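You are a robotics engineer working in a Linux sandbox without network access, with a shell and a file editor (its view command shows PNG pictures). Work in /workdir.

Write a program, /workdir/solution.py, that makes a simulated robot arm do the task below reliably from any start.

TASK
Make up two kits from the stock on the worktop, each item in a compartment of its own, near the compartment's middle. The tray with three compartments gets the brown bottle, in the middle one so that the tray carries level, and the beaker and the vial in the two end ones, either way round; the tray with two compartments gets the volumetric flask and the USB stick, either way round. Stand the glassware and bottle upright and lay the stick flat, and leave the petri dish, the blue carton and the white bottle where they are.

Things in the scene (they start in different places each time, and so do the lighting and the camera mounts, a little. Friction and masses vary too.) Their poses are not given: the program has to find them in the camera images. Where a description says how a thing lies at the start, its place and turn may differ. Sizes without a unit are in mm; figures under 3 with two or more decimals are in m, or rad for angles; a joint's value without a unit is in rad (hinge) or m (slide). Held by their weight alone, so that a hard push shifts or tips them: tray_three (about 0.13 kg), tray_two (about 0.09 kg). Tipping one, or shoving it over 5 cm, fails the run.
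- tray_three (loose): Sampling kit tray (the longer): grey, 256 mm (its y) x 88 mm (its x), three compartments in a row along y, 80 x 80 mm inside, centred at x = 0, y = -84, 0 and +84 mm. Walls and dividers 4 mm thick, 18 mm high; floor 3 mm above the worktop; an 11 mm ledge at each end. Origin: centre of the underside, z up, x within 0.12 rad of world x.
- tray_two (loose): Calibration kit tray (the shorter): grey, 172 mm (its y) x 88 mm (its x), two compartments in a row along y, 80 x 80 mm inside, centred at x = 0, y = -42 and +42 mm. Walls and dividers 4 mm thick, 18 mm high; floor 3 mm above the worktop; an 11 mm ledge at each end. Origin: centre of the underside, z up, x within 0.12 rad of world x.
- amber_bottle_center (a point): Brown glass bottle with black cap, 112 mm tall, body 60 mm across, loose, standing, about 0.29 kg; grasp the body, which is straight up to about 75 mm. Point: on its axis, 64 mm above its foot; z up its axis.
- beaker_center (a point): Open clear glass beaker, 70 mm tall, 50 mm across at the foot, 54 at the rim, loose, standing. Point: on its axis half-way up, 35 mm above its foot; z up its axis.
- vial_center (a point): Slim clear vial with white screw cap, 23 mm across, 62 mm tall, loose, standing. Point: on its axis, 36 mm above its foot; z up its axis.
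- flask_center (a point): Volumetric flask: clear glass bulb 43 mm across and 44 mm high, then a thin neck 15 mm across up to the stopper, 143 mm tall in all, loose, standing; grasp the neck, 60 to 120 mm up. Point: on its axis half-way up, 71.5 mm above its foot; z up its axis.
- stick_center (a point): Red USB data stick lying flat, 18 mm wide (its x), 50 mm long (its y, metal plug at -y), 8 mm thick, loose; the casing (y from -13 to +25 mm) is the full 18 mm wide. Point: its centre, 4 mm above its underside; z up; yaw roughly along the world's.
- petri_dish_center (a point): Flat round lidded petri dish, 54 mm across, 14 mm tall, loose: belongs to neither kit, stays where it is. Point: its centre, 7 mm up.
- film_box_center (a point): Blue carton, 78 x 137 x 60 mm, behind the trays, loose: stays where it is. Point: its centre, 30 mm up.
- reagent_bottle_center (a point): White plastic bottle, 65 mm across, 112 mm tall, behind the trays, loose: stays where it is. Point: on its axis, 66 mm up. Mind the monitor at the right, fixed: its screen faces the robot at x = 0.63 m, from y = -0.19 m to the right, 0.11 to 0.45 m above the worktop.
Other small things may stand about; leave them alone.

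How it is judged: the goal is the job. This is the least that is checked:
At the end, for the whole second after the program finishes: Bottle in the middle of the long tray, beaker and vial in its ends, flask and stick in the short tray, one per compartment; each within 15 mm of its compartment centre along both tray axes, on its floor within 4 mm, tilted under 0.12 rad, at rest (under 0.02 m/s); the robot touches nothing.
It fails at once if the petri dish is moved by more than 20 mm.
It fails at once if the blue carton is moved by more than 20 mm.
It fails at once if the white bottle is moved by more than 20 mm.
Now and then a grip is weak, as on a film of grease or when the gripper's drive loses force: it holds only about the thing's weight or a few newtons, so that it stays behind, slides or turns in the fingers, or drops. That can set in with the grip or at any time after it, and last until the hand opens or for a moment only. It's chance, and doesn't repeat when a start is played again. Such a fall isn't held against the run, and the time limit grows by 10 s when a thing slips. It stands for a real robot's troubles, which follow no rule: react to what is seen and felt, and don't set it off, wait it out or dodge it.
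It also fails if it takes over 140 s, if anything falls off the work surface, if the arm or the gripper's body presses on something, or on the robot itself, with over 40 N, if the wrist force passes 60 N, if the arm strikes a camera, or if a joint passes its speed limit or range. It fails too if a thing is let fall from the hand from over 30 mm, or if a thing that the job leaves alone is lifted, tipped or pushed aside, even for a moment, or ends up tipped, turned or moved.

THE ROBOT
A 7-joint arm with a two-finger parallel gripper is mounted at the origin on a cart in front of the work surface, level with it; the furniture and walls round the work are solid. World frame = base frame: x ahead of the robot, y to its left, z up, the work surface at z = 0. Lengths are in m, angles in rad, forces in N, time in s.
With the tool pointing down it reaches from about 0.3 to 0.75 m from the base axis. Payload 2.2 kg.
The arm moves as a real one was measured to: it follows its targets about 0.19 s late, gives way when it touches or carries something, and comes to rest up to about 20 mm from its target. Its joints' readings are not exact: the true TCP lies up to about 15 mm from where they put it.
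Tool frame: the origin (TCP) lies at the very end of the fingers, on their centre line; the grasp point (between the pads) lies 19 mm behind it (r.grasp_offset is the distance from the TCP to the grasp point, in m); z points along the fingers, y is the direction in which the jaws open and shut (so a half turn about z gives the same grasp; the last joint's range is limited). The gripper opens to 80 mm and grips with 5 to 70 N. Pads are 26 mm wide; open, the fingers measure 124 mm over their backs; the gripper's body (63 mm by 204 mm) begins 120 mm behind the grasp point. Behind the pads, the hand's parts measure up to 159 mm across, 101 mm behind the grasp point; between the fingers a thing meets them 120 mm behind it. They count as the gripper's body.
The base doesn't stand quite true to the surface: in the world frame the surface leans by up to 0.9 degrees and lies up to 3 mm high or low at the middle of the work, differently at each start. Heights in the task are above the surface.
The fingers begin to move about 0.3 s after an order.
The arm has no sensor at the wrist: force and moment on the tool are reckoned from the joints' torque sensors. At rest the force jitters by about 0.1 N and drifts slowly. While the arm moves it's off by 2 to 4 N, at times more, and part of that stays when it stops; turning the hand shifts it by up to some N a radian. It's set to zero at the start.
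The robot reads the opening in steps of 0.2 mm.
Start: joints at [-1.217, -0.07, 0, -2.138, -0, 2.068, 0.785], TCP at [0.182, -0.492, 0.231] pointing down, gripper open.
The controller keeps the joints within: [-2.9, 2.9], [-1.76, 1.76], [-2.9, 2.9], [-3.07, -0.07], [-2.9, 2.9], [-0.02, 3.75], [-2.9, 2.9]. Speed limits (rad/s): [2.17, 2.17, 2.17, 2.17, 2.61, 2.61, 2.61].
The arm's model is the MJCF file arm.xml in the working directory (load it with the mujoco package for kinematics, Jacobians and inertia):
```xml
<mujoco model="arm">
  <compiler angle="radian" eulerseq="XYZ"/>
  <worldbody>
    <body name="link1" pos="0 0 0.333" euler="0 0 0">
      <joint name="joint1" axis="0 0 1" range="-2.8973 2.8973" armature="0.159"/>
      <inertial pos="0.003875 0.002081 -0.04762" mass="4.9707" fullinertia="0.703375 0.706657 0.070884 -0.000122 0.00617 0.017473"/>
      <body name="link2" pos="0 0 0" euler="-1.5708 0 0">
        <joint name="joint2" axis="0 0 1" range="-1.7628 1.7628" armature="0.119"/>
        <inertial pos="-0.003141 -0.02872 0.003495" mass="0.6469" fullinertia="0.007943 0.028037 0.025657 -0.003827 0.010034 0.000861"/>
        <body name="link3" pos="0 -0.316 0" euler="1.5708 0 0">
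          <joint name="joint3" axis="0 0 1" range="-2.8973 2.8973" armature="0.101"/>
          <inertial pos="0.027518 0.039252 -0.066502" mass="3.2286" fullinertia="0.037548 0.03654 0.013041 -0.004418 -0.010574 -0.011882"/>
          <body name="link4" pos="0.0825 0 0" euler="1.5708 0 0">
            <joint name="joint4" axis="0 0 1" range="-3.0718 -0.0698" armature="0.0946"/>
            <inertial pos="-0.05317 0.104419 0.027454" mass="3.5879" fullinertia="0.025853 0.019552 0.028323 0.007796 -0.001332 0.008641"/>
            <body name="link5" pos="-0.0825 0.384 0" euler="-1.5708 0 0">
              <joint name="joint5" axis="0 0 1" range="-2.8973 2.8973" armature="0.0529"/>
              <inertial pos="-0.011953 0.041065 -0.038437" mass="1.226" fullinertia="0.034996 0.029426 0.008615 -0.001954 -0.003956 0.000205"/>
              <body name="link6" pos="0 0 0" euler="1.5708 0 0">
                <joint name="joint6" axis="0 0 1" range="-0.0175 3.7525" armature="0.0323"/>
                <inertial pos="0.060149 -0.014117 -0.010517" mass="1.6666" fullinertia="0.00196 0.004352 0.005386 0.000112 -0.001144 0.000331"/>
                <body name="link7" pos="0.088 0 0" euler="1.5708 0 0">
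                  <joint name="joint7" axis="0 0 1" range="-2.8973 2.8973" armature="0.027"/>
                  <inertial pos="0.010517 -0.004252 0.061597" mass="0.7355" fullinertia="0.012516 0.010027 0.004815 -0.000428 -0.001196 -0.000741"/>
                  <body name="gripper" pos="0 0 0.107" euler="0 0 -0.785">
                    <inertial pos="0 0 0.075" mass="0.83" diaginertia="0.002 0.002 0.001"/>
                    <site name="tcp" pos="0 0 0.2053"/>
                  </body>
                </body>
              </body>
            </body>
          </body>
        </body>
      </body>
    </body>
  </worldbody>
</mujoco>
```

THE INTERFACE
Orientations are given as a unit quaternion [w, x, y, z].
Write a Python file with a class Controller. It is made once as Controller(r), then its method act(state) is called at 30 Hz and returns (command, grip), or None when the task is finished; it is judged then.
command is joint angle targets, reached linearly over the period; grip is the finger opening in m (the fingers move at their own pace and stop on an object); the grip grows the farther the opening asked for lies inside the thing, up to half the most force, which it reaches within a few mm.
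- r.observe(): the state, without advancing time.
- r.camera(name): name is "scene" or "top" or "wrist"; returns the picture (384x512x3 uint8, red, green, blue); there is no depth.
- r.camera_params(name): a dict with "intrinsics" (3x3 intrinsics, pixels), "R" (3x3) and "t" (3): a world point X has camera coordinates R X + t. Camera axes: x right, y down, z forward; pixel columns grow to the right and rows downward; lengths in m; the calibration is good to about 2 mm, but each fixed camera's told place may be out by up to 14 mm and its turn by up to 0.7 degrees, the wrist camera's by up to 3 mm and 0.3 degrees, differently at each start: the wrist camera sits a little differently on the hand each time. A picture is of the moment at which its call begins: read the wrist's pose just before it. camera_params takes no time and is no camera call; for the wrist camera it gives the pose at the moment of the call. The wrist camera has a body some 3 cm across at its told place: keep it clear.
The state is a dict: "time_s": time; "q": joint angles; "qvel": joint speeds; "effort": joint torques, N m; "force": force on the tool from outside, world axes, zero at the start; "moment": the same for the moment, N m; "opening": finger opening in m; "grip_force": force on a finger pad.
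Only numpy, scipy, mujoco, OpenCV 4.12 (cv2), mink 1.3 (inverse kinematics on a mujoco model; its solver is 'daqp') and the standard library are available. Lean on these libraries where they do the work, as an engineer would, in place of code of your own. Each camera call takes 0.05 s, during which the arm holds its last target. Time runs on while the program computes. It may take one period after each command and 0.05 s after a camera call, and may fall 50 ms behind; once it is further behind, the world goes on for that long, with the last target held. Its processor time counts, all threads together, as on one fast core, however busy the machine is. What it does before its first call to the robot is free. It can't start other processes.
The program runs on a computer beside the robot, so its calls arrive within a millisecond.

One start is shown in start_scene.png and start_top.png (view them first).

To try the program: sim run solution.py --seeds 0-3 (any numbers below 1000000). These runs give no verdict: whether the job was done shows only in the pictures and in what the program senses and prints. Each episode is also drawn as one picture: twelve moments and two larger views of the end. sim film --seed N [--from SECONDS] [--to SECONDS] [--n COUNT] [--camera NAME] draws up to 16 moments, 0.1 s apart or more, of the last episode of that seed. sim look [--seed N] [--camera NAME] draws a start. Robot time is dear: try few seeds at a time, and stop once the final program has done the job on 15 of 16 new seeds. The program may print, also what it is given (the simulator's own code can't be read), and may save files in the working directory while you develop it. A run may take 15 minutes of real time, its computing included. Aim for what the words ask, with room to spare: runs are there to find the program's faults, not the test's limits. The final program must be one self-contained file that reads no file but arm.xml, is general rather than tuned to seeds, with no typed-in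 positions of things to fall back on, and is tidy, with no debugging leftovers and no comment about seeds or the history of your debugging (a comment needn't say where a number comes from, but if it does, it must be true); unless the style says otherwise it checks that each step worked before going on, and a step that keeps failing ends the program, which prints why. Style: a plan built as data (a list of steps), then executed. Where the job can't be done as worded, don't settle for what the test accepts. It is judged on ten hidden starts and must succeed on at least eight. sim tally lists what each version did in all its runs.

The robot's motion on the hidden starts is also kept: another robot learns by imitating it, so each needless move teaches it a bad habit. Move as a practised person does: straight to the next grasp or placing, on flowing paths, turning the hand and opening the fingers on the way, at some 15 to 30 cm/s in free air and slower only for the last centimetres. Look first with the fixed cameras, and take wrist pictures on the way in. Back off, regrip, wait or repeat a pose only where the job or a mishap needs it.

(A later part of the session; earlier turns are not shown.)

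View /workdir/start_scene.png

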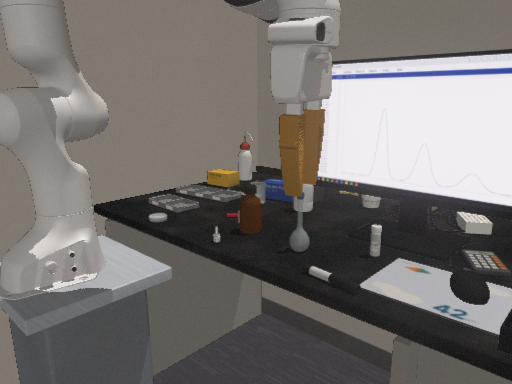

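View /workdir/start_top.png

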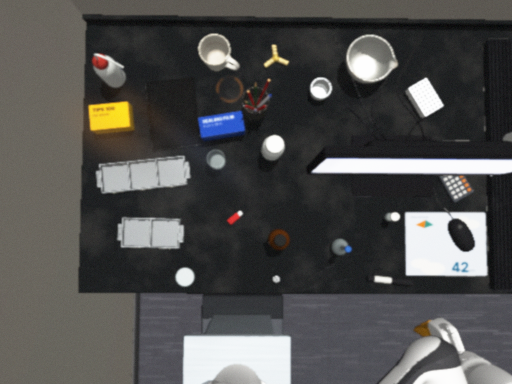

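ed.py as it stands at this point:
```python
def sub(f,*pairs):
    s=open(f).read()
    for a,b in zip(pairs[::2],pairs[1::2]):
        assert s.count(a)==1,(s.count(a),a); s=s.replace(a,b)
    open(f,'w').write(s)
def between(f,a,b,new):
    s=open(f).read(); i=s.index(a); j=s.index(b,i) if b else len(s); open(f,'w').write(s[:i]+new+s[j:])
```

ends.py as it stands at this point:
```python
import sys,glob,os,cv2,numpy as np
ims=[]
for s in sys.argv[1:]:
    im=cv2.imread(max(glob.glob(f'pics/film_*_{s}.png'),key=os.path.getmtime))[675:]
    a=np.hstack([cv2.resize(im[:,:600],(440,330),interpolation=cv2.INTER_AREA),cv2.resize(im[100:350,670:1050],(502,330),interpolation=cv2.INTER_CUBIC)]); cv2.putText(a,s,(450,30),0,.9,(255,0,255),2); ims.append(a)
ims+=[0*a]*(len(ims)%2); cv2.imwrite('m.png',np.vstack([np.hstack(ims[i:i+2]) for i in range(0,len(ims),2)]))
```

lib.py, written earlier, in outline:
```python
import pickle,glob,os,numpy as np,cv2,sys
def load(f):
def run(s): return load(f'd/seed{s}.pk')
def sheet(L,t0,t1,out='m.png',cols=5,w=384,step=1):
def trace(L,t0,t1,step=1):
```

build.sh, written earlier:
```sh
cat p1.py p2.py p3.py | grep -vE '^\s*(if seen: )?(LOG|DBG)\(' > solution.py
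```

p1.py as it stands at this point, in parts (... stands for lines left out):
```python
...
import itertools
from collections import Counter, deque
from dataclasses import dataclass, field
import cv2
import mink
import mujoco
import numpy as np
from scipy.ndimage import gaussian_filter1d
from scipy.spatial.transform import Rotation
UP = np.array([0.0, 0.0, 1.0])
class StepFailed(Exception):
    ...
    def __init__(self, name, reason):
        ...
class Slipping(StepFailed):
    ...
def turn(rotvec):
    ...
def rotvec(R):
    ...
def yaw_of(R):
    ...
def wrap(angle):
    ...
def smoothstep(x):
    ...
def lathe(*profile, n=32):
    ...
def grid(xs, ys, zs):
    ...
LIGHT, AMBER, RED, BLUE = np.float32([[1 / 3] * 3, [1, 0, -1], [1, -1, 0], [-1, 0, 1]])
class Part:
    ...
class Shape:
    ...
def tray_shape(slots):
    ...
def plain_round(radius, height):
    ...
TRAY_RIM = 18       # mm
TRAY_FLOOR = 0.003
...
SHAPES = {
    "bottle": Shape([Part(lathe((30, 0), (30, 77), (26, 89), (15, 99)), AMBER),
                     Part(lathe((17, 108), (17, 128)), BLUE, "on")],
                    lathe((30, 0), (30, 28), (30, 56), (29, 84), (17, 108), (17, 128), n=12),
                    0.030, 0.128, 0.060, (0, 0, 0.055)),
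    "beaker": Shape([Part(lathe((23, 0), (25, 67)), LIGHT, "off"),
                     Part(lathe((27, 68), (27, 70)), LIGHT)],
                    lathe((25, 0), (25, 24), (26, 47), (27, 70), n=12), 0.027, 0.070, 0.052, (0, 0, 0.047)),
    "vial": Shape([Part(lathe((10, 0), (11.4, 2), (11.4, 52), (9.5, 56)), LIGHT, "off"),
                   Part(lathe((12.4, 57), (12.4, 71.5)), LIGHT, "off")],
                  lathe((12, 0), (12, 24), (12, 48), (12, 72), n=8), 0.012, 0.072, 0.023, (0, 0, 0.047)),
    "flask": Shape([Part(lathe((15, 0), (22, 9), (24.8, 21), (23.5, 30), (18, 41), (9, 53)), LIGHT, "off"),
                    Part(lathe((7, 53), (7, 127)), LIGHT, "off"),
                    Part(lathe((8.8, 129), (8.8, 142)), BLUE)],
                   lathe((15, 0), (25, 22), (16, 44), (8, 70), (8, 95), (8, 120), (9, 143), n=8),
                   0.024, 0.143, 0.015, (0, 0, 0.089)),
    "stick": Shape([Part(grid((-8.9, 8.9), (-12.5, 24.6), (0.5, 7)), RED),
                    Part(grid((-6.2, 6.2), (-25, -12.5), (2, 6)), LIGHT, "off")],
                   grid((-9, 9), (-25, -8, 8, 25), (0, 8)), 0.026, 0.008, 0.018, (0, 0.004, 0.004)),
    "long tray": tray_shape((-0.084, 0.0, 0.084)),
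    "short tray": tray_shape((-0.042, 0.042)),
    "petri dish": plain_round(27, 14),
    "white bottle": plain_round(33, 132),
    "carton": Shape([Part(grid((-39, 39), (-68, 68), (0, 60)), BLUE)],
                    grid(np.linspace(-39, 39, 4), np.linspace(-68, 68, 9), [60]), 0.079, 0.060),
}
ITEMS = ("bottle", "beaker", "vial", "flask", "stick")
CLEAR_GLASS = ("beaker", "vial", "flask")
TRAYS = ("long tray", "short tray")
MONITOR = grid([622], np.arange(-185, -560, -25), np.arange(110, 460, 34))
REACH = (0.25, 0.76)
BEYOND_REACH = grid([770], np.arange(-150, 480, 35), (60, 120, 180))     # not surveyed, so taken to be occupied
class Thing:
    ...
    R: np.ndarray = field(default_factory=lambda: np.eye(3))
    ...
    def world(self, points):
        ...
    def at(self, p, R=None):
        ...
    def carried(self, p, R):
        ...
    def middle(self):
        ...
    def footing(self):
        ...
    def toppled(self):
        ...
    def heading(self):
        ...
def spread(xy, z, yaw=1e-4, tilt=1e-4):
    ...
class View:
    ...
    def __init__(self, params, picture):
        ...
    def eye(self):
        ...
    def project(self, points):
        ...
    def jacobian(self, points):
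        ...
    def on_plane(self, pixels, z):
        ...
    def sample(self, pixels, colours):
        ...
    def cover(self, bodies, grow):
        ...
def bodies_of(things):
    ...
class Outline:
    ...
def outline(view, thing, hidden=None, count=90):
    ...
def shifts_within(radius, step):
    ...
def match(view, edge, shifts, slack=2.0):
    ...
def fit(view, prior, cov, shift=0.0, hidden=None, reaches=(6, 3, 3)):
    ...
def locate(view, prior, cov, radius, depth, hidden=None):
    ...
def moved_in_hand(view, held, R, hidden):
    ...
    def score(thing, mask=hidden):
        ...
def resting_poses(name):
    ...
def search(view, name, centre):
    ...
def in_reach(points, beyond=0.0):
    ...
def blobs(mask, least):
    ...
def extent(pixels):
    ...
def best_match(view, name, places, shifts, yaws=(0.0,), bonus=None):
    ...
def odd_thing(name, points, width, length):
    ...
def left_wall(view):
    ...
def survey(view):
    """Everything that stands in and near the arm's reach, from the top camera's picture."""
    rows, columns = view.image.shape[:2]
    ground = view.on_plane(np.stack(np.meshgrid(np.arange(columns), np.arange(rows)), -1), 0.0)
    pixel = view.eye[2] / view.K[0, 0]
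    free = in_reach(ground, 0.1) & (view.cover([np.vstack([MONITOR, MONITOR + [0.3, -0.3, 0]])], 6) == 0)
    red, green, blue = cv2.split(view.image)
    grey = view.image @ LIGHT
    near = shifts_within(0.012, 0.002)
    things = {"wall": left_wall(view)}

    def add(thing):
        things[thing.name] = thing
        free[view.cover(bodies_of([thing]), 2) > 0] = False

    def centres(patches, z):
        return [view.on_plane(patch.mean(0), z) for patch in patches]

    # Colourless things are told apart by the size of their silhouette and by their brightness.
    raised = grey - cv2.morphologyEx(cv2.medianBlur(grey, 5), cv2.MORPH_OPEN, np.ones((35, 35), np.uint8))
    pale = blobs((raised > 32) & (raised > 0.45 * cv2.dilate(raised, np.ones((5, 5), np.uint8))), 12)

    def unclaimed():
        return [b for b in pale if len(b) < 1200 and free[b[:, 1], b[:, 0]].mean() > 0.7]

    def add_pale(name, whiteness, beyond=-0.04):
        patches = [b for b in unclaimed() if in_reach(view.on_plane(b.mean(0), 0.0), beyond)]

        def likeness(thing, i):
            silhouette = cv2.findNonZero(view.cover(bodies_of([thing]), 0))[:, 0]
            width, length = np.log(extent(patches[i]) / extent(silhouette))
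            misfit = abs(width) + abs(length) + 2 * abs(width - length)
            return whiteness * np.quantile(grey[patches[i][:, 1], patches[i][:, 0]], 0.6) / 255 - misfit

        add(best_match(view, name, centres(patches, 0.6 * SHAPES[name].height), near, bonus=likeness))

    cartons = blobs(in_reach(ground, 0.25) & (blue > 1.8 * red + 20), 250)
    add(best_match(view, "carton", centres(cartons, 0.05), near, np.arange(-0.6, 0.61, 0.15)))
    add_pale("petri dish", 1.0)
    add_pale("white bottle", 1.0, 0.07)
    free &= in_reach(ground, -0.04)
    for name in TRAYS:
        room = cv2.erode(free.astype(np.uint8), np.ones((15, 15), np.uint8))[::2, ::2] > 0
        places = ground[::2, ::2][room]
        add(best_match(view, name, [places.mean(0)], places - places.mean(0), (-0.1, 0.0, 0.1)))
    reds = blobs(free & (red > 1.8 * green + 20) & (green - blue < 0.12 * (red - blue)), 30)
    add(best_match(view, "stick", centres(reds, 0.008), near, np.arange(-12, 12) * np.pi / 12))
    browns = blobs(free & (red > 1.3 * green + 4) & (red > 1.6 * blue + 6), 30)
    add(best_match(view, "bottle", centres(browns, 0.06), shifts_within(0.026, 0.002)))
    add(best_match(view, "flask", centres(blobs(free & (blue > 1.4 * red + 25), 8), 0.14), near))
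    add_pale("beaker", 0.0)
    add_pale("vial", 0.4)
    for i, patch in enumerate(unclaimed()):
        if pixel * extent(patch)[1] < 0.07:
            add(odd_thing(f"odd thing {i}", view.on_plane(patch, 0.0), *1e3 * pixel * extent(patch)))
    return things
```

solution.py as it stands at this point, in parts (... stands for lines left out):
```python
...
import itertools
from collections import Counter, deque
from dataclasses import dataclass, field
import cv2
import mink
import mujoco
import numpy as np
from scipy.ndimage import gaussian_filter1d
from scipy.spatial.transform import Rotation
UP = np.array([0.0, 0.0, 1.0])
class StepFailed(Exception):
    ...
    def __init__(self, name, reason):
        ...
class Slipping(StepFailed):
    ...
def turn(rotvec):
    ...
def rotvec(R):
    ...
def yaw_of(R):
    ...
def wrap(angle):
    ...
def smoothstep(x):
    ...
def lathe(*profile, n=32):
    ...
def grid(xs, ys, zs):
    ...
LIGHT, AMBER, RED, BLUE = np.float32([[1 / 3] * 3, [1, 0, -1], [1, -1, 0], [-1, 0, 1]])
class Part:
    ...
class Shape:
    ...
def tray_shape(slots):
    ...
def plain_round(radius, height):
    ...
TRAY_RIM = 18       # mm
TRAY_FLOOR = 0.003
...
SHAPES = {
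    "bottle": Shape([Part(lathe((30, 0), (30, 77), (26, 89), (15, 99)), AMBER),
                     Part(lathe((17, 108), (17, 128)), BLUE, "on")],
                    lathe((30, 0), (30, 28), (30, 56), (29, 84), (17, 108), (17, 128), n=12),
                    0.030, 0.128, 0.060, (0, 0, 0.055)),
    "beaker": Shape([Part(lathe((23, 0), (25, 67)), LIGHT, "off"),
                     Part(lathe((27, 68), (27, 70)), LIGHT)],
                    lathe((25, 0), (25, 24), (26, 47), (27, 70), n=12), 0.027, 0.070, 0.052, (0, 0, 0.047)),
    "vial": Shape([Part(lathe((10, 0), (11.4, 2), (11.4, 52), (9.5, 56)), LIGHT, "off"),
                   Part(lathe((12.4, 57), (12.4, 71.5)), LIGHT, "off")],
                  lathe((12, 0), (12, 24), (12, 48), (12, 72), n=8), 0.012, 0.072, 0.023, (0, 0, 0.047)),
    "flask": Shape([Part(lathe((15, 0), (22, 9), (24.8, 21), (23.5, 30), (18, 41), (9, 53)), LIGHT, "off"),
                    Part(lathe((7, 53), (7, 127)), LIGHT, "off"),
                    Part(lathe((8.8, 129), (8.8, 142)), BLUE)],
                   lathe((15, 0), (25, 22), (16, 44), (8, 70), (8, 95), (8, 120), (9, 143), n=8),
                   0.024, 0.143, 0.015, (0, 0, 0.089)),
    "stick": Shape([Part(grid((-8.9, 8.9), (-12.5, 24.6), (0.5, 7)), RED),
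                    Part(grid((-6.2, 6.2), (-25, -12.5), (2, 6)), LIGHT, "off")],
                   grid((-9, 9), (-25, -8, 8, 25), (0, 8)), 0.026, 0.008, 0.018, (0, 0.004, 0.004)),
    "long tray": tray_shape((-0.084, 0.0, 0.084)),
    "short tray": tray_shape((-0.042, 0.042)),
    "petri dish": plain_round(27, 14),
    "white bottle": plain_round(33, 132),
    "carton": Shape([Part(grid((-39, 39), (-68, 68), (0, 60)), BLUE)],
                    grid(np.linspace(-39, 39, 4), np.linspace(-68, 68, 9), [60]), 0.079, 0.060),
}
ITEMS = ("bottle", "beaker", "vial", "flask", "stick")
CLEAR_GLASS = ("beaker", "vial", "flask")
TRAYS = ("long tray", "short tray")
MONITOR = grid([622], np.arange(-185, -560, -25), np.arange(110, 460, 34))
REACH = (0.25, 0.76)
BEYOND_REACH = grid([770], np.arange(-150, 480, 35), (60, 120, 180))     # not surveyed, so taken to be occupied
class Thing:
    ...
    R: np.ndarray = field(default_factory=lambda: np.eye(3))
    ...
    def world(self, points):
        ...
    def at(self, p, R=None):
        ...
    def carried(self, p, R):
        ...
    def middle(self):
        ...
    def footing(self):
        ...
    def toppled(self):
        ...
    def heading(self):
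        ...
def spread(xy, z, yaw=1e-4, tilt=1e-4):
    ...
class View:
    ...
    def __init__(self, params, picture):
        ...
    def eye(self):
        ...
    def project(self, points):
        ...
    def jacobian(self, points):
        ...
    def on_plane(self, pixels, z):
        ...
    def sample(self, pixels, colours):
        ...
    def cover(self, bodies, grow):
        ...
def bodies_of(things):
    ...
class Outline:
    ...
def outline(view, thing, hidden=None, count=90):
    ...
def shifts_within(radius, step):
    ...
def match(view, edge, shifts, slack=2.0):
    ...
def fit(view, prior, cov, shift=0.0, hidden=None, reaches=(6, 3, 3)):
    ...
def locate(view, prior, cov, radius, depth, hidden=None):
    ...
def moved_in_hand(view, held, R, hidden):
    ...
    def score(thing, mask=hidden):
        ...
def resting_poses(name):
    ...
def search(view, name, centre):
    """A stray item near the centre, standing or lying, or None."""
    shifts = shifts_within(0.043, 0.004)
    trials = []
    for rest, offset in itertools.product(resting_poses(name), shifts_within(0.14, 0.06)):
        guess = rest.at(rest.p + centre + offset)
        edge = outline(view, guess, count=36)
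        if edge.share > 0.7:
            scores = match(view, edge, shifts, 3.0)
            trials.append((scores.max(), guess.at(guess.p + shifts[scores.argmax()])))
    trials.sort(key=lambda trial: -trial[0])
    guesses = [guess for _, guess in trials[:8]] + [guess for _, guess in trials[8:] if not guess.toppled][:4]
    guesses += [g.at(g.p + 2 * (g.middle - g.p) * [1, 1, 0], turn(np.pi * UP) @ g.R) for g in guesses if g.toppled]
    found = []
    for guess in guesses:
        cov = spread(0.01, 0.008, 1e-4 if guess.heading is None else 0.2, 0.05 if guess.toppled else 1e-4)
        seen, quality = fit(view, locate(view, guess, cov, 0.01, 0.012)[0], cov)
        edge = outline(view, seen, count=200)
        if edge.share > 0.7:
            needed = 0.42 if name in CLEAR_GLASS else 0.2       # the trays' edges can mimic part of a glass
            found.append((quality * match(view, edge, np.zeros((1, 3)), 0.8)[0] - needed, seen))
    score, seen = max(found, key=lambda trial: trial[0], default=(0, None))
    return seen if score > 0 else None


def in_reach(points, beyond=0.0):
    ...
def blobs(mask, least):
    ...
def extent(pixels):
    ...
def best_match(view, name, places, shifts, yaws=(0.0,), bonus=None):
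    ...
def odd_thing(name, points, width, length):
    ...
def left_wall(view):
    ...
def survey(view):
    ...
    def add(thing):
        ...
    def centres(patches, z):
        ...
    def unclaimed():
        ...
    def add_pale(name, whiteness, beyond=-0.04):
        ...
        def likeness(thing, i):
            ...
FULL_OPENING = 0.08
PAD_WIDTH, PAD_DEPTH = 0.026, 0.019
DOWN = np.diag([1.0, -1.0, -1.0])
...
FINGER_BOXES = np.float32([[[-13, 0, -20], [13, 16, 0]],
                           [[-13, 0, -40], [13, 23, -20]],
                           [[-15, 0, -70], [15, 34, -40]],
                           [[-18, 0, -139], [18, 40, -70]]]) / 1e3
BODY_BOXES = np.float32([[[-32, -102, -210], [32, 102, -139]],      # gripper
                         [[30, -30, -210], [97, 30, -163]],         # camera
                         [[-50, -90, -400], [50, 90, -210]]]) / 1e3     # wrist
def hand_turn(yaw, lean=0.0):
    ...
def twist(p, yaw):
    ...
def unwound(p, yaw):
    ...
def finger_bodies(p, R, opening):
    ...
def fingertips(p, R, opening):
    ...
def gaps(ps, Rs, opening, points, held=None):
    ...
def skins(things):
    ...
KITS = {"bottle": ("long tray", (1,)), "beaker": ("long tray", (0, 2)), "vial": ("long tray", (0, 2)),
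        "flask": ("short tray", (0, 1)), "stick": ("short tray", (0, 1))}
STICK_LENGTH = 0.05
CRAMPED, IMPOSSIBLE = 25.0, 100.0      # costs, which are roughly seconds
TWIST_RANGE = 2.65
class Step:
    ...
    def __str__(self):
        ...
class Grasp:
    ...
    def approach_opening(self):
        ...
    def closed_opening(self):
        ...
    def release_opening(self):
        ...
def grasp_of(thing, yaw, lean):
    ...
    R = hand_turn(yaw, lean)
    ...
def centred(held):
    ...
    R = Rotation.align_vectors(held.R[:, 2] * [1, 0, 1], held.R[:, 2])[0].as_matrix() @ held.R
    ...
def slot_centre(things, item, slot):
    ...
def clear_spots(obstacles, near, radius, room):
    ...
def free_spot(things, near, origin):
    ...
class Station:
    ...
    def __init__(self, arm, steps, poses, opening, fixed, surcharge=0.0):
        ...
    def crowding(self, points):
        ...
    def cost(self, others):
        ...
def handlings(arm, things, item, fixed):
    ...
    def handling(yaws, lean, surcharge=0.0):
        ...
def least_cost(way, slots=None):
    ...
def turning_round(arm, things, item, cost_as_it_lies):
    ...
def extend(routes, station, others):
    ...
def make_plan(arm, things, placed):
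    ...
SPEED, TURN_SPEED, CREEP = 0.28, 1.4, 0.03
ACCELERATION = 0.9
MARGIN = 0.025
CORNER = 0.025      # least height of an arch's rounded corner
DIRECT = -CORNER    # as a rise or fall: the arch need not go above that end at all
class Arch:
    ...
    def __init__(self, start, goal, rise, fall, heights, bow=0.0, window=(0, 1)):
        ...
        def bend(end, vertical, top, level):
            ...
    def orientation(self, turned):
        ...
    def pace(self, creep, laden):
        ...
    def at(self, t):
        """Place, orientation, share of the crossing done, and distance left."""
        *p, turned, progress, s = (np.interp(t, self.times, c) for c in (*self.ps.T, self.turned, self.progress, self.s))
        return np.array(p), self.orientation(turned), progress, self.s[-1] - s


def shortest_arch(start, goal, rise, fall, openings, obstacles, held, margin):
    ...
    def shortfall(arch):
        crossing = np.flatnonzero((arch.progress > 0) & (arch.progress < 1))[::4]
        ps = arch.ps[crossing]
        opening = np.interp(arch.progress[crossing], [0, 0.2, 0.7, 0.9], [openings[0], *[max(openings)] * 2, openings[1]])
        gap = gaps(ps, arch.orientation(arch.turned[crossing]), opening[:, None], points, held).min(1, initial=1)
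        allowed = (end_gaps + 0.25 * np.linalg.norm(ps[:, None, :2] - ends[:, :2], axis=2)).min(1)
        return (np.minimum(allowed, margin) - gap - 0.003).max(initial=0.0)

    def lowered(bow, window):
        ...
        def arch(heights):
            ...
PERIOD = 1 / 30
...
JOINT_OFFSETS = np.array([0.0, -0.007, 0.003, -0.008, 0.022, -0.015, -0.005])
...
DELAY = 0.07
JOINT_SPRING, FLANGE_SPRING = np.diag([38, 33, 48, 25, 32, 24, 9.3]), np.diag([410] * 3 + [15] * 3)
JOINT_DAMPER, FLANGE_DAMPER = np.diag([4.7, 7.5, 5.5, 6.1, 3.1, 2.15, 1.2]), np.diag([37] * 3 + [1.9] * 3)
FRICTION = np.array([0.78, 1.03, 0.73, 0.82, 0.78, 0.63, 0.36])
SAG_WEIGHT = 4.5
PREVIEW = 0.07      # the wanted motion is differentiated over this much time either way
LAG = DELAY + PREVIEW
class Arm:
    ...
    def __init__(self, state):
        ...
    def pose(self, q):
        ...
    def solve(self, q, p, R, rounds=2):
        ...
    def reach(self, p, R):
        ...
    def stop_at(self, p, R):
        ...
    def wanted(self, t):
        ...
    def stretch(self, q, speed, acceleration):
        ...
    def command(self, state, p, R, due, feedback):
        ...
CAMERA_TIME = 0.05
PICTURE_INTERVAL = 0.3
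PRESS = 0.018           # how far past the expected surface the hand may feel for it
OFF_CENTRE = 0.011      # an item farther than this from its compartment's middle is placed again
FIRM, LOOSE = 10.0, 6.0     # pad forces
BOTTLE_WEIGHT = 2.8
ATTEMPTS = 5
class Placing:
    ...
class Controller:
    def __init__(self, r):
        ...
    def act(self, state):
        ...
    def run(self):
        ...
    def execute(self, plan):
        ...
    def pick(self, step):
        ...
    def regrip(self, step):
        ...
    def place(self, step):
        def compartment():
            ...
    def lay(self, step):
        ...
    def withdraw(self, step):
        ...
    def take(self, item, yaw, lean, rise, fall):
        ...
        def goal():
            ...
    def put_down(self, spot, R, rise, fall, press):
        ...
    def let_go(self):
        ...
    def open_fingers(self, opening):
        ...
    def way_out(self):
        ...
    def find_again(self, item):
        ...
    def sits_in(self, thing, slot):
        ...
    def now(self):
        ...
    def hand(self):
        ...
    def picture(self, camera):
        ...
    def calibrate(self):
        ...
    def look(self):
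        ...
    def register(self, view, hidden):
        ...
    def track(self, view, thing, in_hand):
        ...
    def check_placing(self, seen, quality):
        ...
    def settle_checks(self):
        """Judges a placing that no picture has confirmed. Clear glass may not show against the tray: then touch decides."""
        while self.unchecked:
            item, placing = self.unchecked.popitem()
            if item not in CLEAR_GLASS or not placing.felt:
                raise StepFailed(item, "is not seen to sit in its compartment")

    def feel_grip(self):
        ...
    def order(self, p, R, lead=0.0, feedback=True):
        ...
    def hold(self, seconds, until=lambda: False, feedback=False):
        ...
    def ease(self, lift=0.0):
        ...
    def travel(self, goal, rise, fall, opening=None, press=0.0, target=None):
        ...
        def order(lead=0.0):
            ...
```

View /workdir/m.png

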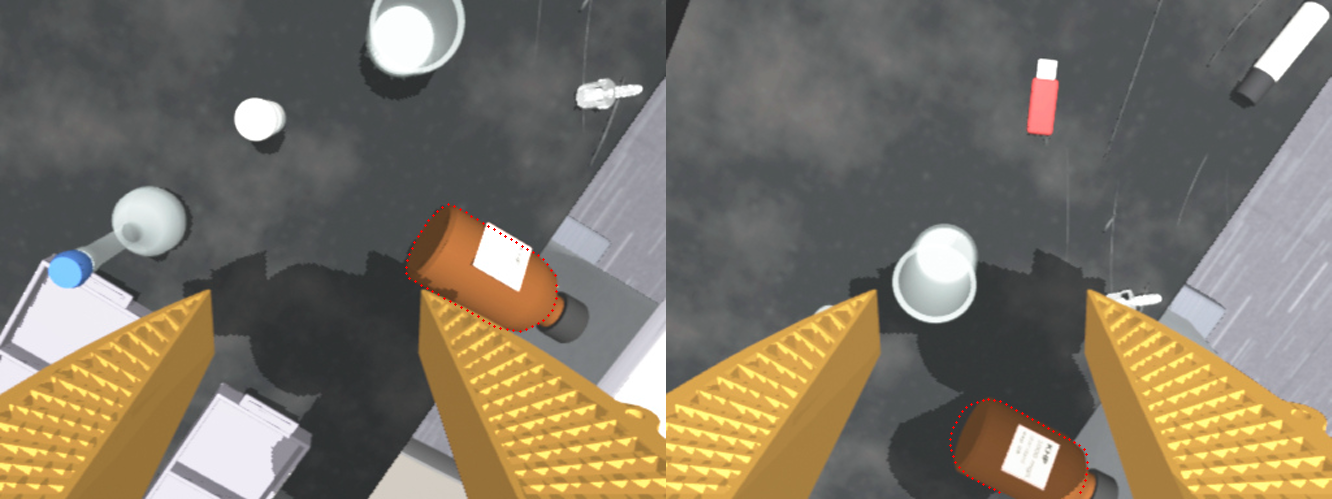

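```bash
cd /workdir && cat > e10.py <<'E'
from ed import *
sub('p1.py','else 0.2       #','else 0.13      #')
sub('p2.py','''        *p, turned, progress, s = (np.interp(t, self.times, c) for c in (*self.ps.T, self.turned, self.progress, self.s))
''','''        *p, turned, progress, s = (np.interp(t, self.times, column)
                                   for column in (*self.ps.T, self.turned, self.progress, self.s))
''','''        opening = np.interp(arch.progress[crossing], [0, 0.2, 0.7, 0.9], [openings[0], *[max(openings)] * 2, openings[1]])
''','''        opening = np.interp(arch.progress[crossing], [0, 0.2, 0.7, 0.9],
                            [openings[0], max(openings), max(openings), openings[1]])
''')
sub('p3.py','''"""Judges a placing that no picture has confirmed. Clear glass may not show against the tray: then touch decides."""''','''"""Judges placings that no picture has confirmed. Glass may not show against a tray: then touch decides."""''')
E
python e10.py; bash build.sh; awk 'length>120{print FILENAME": "FNR": "length}' solution.py; sim run solution.py --seeds 300-303; python ends.py 300 301 302 303
```

View /workdir/m.png

```text
seed 300: ran (32.92 s, 0.21 s of it while the program computed)
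  peaks (forces smoothed over 0.04 s; joint_speed as a share of its limit): {'wrist_N': 9.69, 'joint_speed': 0.75}
  printed:
    Both kits are made up.
seed 301: ran (33.12 s, 0.14 s of it while the program computed)
  peaks (forces smoothed over 0.04 s; joint_speed as a share of its limit): {'wrist_N': 7.7, 'joint_speed': 0.39}
  printed:
    During 'place beaker': the beaker is held only loosely; its compartment is the nearest place to put it.
    Both kits are made up.
seed 302: ran (33.64 s, 0.39 s of it while the program computed)
  peaks (forces smoothed over 0.04 s; joint_speed as a share of its limit): {'wrist_N': 9.61, 'joint_speed': 0.66}
  printed:
    Both kits are made up.
seed 303: ran (36.23 s, 0.12 s of it while the program computed)
  peaks (forces smoothed over 0.04 s; joint_speed as a share of its limit): {'wrist_N': 8.85, 'joint_speed': 0.38}
  printed:
    Both kits are made up.
seed 300 drawn, picture: /workdir/pics/film_35_300.png
seed 301 drawn, picture: /workdir/pics/film_35_301.png
seed 302 drawn, picture: /workdir/pics/film_35_302.png
seed 303 drawn, picture: /workdir/pics/film_35_303.png
4 run
```

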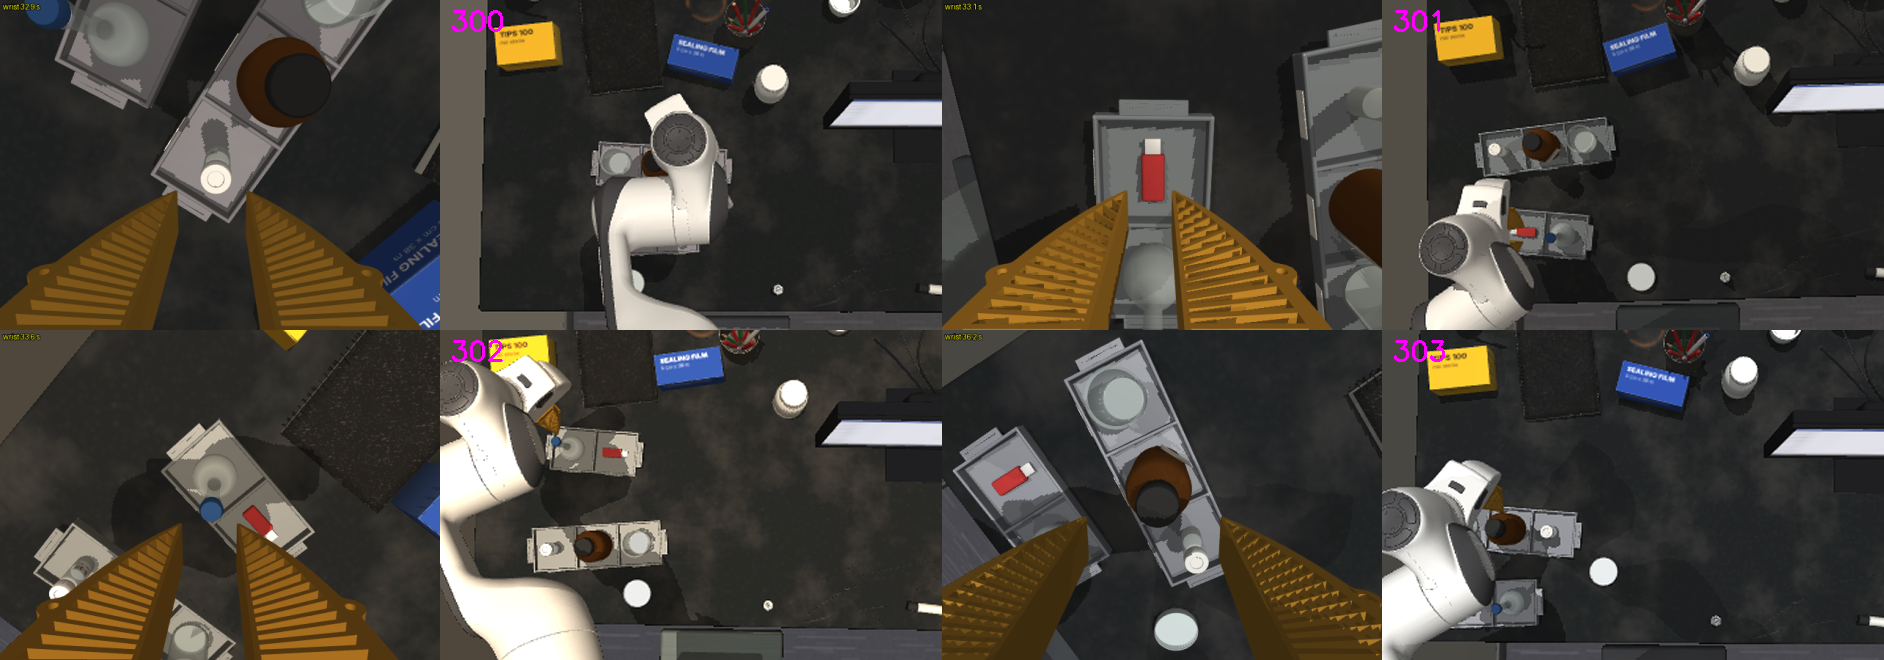

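```bash
cd /workdir && sim run solution.py --seeds 304-307; python ends.py 304 305 306 307
```

View /workdir/m.png

```text
seed 304: ran (32.37 s, 0.24 s of it while the program computed)
  peaks (forces smoothed over 0.04 s; joint_speed as a share of its limit): {'wrist_N': 6.21, 'joint_speed': 0.78}
  printed:
    Both kits are made up.
seed 305: ran (32.43 s, 0.18 s of it while the program computed)
  peaks (forces smoothed over 0.04 s; joint_speed as a share of its limit): {'wrist_N': 10.32, 'joint_speed': 0.36}
  printed:
    Both kits are made up.
seed 306: ran (1.48 s, 0.13 s of it while the program computed)
  peaks (forces smoothed over 0.04 s; joint_speed as a share of its limit): {'wrist_N': 0.09, 'joint_speed': 0.0}
  printed:
    Giving up: the flask is not to be seen in the top camera's picture.
seed 307: ran (34.68 s, 0.29 s of it while the program computed)
  peaks (forces smoothed over 0.04 s; joint_speed as a share of its limit): {'wrist_N': 7.16, 'joint_speed': 0.39}
  printed:
    Both kits are made up.
seed 304 drawn, picture: /workdir/pics/film_39_304.png
seed 305 drawn, picture: /workdir/pics/film_39_305.png
seed 307 drawn, picture: /workdir/pics/film_39_307.png
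4 run
Traceback (most recent call last):
  File "/workdir/ends.py", line 4, in <module>
    im=cv2.imread(max(glob.glob(f'pics/film_*_{s}.png'),key=os.path.getmtime))[675:]
                  ~~~^^^^^^^^^^^^^^^^^^^^^^^^^^^^^^^^^^^^^^^^^^^^^^^^^^^^^^^^
ValueError: max() iterable argument is empty
```

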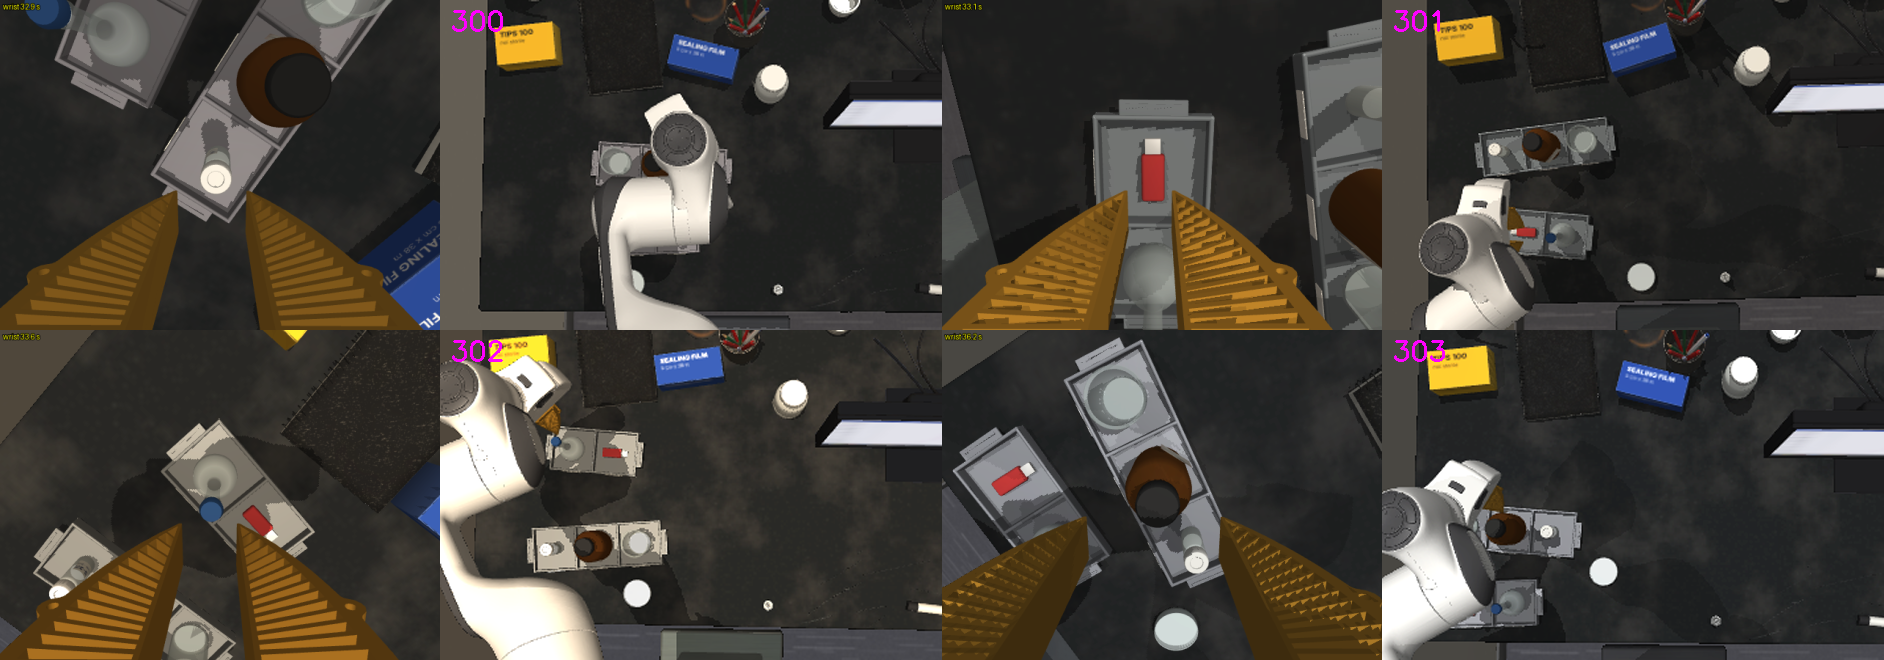

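```bash
cd /workdir && python ends.py 304 305 307; sim look --seed 306 --camera top; cat t1.py; ls top | head -5; ls top | wc -l
```

View /workdir/m.png

```text
picture: /workdir/pics/look_117.png
import pickle,glob,time,p1
from p1 import *
log,pics=pickle.load(open('d/probe0.pk','rb'))
cp=pics[0][2]; S={}
def D(n,l,s): l=l or [0]; S.setdefault(n,[]).append((round(float(s),2),round(l[0]-(l[1] if len(l)>1 else 0),2),f))
p1.DBG=D
out=[];cv2.setNumThreads(1)
for f in sorted(glob.glob('top/*.png'))+['start_top.png']:
    im=cv2.imread(f); v=View(cp,im[:,:,::-1]); t=time.time()
    try: T=survey(v)
    except StepFailed as e: print(f,e); T={}
    t=time.time()-t
    for n,th in T.items():
        if n=='wall': continue
        for u in outline(v,th,count=30).pixels: im[int(u[1]+.5),int(u[0]+.5)]=(0,255,0)
        cv2.putText(im,n[:2],tuple(int(x) for x in v.project(th.p)+[8,-6]),0,.4,(0,255,255))
    im=im[90:300,80:420].copy(); cv2.putText(im,f,(0,60),0,.4,(255,255,255)); out.append(im)
print(sorted(x[0] for x in S['wall']))
for n in S: print(n,sorted(S[n])[:3],sorted(S[n],key=lambda x:x[1])[:3])
out+=[0*out[0]]*40
for k in range(3): cv2.imwrite(f'm{k}.png',np.vstack([np.hstack(out[k*35+i:k*35+i+5]) for i in range(0,35,5)]))
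1.png
10.png
100.png
101.png
102.png
103
```

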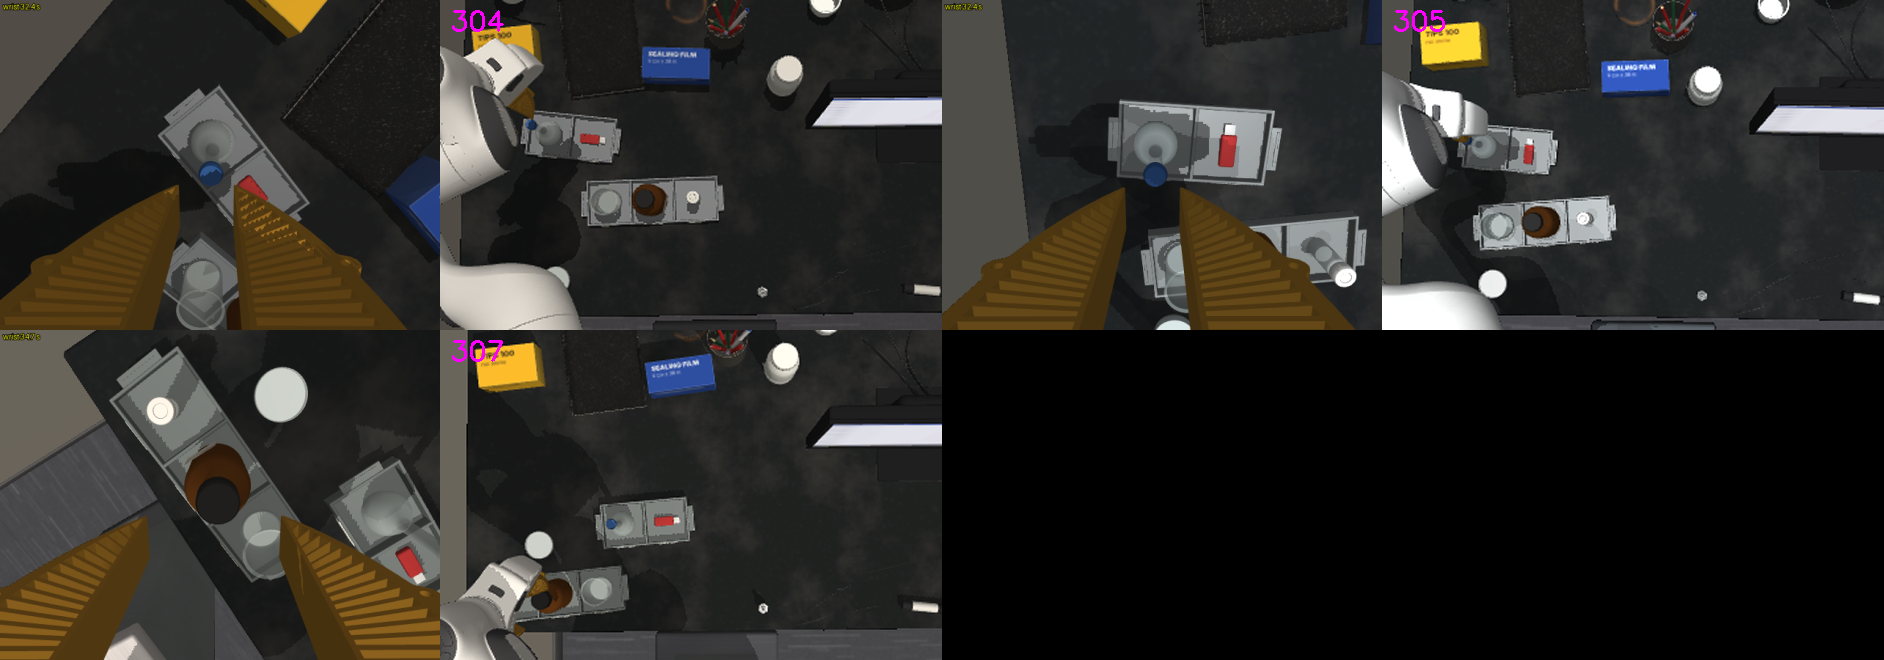

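```bash
cd /workdir && python -c "
import cv2
a=cv2.imread('pics/look_117.png');print(a.shape,cv2.imread('top/1.png').shape);cv2.imwrite('m.png',cv2.resize(a,None,fx=2.2,fy=2.2,interpolation=cv2.INTER_CUBIC))"; cp pics/look_117.png top/306.png; python t1.py
```

View /workdir/m.png

```text
(384, 512, 3) (384, 512, 3)
[438.0, 446.0, 446.0, 448.0, 448.0, 448.0, 450.0, 450.0, 452.0, 452.0, 454.0, 454.0, 456.0, 456.0, 456.0, 456.0, 456.0, 458.0, 460.0, 460.0, 460.0, 460.0, 460.0, 460.0, 460.0, 460.0, 460.0, 460.0, 462.0, 462.0, 462.0, 464.0, 464.0, 464.0, 464.0, 464.0, 464.0, 464.0, 466.0, 466.0, 466.0, 468.0, 468.0, 468.0, 468.0, 470.0, 470.0, 470.0, 470.0, 470.0, 470.0, 470.0, 470.0, 472.0, 472.0, 472.0, 472.0, 472.0, 474.0, 474.0, 474.0, 474.0, 474.0, 474.0, 476.0, 476.0, 476.0, 476.0, 480.0, 480.0, 480.0, 480.0, 482.0, 482.0, 482.0, 482.0, 482.0, 482.0, 484.0, 484.0, 486.0, 486.0, 488.0, 490.0, 490.0, 490.0, 490.0, 490.0, 492.0, 492.0, 492.0, 492.0, 492.0, 492.0, 496.0, 496.0, 498.0, 498.0, 498.0, 500.0, 500.0, 500.0, 500.0, 502.0, 510.0]
wall [(438.0, np.int64(438), 'top/117.png'), (446.0, np.int64(446), 'top/124.png'), (446.0, np.int64(446), 'top/125.png')] [(438.0, np.int64(438), 'top/117.png'), (446.0, np.int64(446), 'top/124.png'), (446.0, np.int64(446), 'top/125.png')]
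carton [(0.49, 0.03, 'top/37.png'), (0.51, 0.01, 'top/146.png'), (0.51, 0.02, 'top/135.png')] [(0.58, 0.0, 'top/103.png'), (0.59, 0.0, 'top/107.png'), (0.62, 0.0, 'top/11.png')]
petri dish [(0.91, 0.54, 'top/151.png'), (0.92, 0.2, 'top/148.png'), (0.92, 0.2, 'top/158.png')] [(0.93, 0.16, 'top/39.png'), (0.93, 0.2, 'top/107.png'), (0.92, 0.2, 'top/148.png')]
white bottle [(0.71, 1.1, 'top/125.png'), (0.74, 0.73, 'top/31.png'), (0.78, 0.79, 'top/113.png')] [(0.74, 0.73, 'top/31.png'), (0.84, 0.76, 'top/140.png'), (0.85, 0.76, 'top/18.png')]
long tray [(0.75, 0.0, 'top/132.png'), (0.75, 0.22, 'top/27.png'), (0.77, 0.05, 'top/32.png')] [(0.81, 0.0, 'top/122.png'), (0.75, 0.0, 'top/132.png'), (0.84, 0.01, 'top/113.png')]
short tray [(0.8, 0.01, 'top/132.png'), (0.8, 0.07, 'top/151.png'), (0.8, 0.12, 'top/140.png')] [(0.82, 0.0, 'top/112.png'), (0.84, 0.0, 'top/131.png'), (0.82, 0.0, 'top/156.png')]
stick [(0.85, 0.0, 'top/106.png'), (0.87, 0.0, 'top/32.png'), (0.88, 0.01, 'top/163.png')] [(0.9, 0.0, 'top/101.png'), (0.85, 0.0, 'top/106.png'), (0.9, 0.0, 'top/112.png')]
bottle [(0.64, 0.64, 'top/132.png'), (0.66, 0.66, 'top/138.png'), (0.66, 0.66, 'top/146.png')] [(0.64, 0.64, 'top/132.png'), (0.66, 0.66, 'top/138.png'), (0.66, 0.66, 'top/146.png')]
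flask [(0.8, 0.8, 'top/27.png'), (0.81, 0.81, 'top/121.png'), (0.81, 0.81, 'top/146.png')] [(0.83, 0.37, 'top/109.png'), (0.83, 0.38, 'top/167.png'), (0.85, 0.38, 'top/29.png')]
beaker [(0.63, 1.7, 'top/160.png'), (0.78, 1.9, 'top/146.png'), (0.79, 1.9, 'top/129.png')] [(0.82, 1.56, 'top/133.png'), (0.86, 1.56, 'top/14.png'), (0.85, 1.57, 'top/113.png')]
vial [(0.9, 0.87, 'top/22.png'), (0.9, 0.89, 'top/125.png'), (0.9, 1.04, 'start_top.png')] [(0.91, 0.42, 'top/39.png'), (0.91, 0.5, 'top/136.png'), (0.91, 0.51, 'top/31.png')]
```

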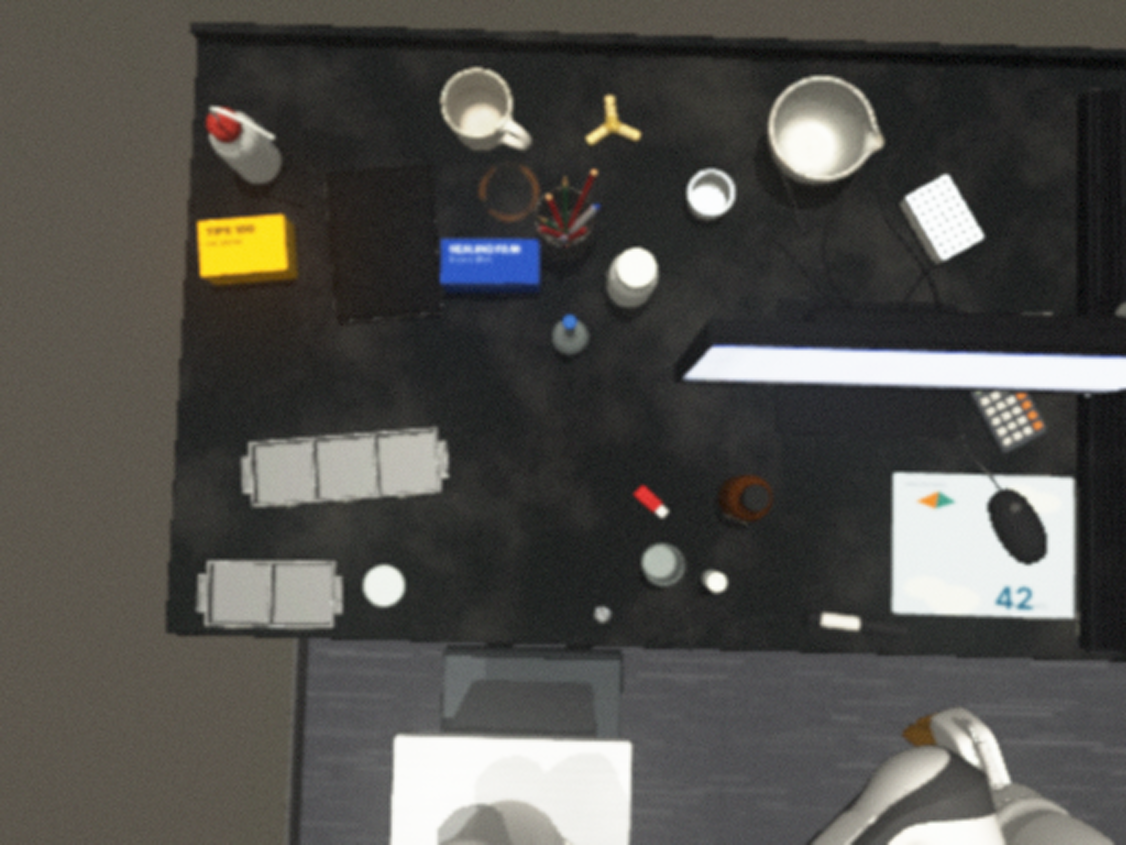

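```bash
cd /workdir && cat > e11.py <<'E'
from ed import *
sub('p1.py','whiteness, beyond=-0.04)','whiteness, beyond=0.02)','free &= in_reach(ground, -0.04)','free &= in_reach(ground, 0.04)','add_pale("white bottle", 1.0, 0.07)','add_pale("white bottle", 1.0, 0.1)','free = in_reach(ground, 0.1)','free = in_reach(ground, 0.14)')
E
python e11.py
time (for s in $(seq 400 519); do f=$(sim look --seed $s --camera top | awk '{print $2}'); mv $f top/$s.png; done)
cat > t2.py <<'E'
import pickle,glob,time,p1,sys
from p1 import *
from lib import load
cps=[load(f)['pics'][0][2] for f in glob.glob('d/seed*.pk')]
v=[View(c,np.zeros((384,512,3),np.uint8)) for c in cps]
xs=np.array([w.on_plane([260,150],0) for w in v]);print(xs[:,:2].round(3).T)
o=np.argsort(xs[:,0]); use=[cps[o[len(o)//2]],cps[o[0]],cps[o[-1]]]
S={};P={}
def D(n,l,s): l=l or [0]; S.setdefault(n,[]).append((round(float(s),2),round(l[0]-(l[1] if len(l)>1 else 0),2),f))
p1.DBG=D
out=[];cv2.setNumThreads(1)
for f in sorted(glob.glob('top/*.png'),key=lambda f:-int(f[4:-4])):
    im=cv2.imread(f); ref=None
    for k,cp in enumerate(use):
        v=View(cp,im[:,:,::-1])
        try: T=survey(v)
        except StepFailed as e: print(f,k,e); continue
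        px={n:v.project(t.p) for n,t in T.items() if n in SHAPES}
        if ref is None:
            ref=px;T0=T;v0=v
            for n in px: P.setdefault(n,[]).append((round(float(np.hypot(*T[n].p[:2])),3),f))
        for n in px:
            if np.linalg.norm(px[n]-ref[n])>4: print(f,k,n,'differs')
    for n,th in T0.items():
        if n=='wall': continue
        for u in outline(v0,th,count=30).pixels: im[int(u[1]+.5),int(u[0]+.5)]=(0,255,0)
        cv2.putText(im,n[:2],tuple(int(x) for x in v0.project(th.p)+[8,-6]),0,.4,(0,255,255))
    im=im[80:300,80:420].copy(); cv2.putText(im,f,(0,60),0,.4,(255,255,255)); out.append(im)
for n in S:
    if n!='wall': print(n,sorted(S[n])[:2],sorted(S[n],key=lambda x:x[1])[:2],'far',sorted(P[n])[-3:])
out+=[0*out[0]]*40
for k in range(3): cv2.imwrite(f'm{k}.png',np.vstack([np.hstack(out[k*42+i:k*42+i+6]) for i in range(0,42,6)]))
E
python t2.py
```

```text
[[ 0.69  0.68  0.71  0.68  0.69  0.7   0.69  0.69  0.66  0.69  0.7   0.7   0.66  0.68]
 [-0.05 -0.06 -0.05 -0.04 -0.09 -0.06 -0.06 -0.08 -0.04 -0.05 -0.07 -0.08 -0.05 -0.06]]
top/515.png 1 vial differs
top/503.png 2 white bottle differs
top/503.png 2 beaker differs
top/503.png 2 vial differs
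top/487.png 2 beaker differs
top/483.png 1 carton differs
top/460.png 1 white bottle differs
top/460.png 1 beaker differs
top/460.png 1 vial differs
top/460.png 2 white bottle differs
top/460.png 2 beaker differs
top/460.png 2 vial differs
top/449.png 1 carton differs
top/441.png 2 beaker differs
top/441.png 2 vial differs
top/429.png 2 white bottle differs
top/429.png 2 beaker differs
top/429.png 2 vial differs
top/420.png 2 carton differs
top/409.png 2 the beaker is not to be seen in the top camera's picture
top/404.png 2 white bottle differs
top/404.png 2 beaker differs
top/404.png 2 vial differs
top/402.png 2 beaker differs
top/402.png 2 vial differs
top/158.png 2 carton differs
top/112.png 2 white bottle differs
top/112.png 2 beaker differs
top/112.png 2 vial differs
top/105.png 1 vial differs
top/105.png 2 vial differs
top/24.png 2 beaker differs
top/24.png 2 vial differs
top/11.png 1 carton differs
carton [(0.49, 0.01, 'top/489.png'), (0.49, 0.03, 'top/37.png')] [(0.64, 0.0, 'top/514.png'), (0.61, 0.0, 'top/514.png')] far [(0.889, 'top/160.png'), (0.897, 'top/489.png'), (0.915, 'top/37.png')]
petri dish [(0.91, 0.28, 'top/512.png'), (0.91, 0.3, 'top/512.png')] [(0.92, 0.09, 'top/116.png'), (0.93, 0.13, 'top/39.png')] far [(0.635, 'top/456.png'), (0.635, 'top/485.png'), (0.637, 'top/100.png')]
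white bottle [(0.35, 0.36, 'top/409.png'), (0.4, 0.52, 'top/112.png')] [(0.83, 0.32, 'top/448.png'), (0.77, 0.34, 'top/439.png')] far [(0.82, 'top/503.png'), (0.827, 'top/409.png'), (0.828, 'top/112.png')]
long tray [(0.71, 0.19, 'top/27.png'), (0.72, 0.03, 'top/140.png')] [(0.78, 0.0, 'top/516.png'), (0.8, 0.0, 'top/502.png')] far [(0.707, 'top/424.png'), (0.713, 'top/509.png'), (0.715, 'top/489.png')]
short tray [(0.7, 0.01, 'top/455.png'), (0.72, 0.03, 'top/455.png')] [(0.83, 0.0, 'top/516.png'), (0.82, 0.0, 'top/516.png')] far [(0.707, 'top/125.png'), (0.707, 'top/459.png'), (0.707, 'top/468.png')]
stick [(0.83, 0.0, 'top/488.png'), (0.83, 0.02, 'top/461.png')] [(0.9, 0.0, 'top/519.png'), (0.9, 0.0, 'top/516.png')] far [(0.688, 'top/412.png'), (0.693, 'top/489.png'), (0.71, 'top/125.png')]
bottle [(0.58, 0.58, 'top/419.png'), (0.58, 0.58, 'top/419.png')] [(0.67, 0.25, 'top/416.png'), (0.68, 0.26, 'top/159.png')] far [(0.685, 'top/505.png'), (0.692, 'top/416.png'), (0.705, 'top/104.png')]
flask [(0.78, 0.37, 'top/455.png'), (0.79, 0.37, 'top/488.png')] [(0.82, 0.35, 'top/414.png'), (0.83, 0.36, 'top/486.png')] far [(0.702, 'top/436.png'), (0.706, 'top/19.png'), (0.715, 'top/31.png')]
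beaker [(0.28, 0.65, 'top/409.png'), (0.31, 0.78, 'top/404.png')] [(0.83, 0.32, 'top/490.png'), (0.37, 0.36, 'top/402.png')] far [(0.683, 'top/438.png'), (0.692, 'top/34.png'), (0.695, 'top/133.png')]
vial [(0.84, 0.23, 'top/515.png'), (0.85, 0.07, 'top/105.png')] [(0.88, 0.05, 'top/515.png'), (0.91, 0.05, 'top/112.png')] far [(0.704, 'top/10.png'), (0.705, 'top/114.png'), (0.712, 'top/471.png')]

real	5m15.623s
user	0m4.325s
sys	0m1.152s
```

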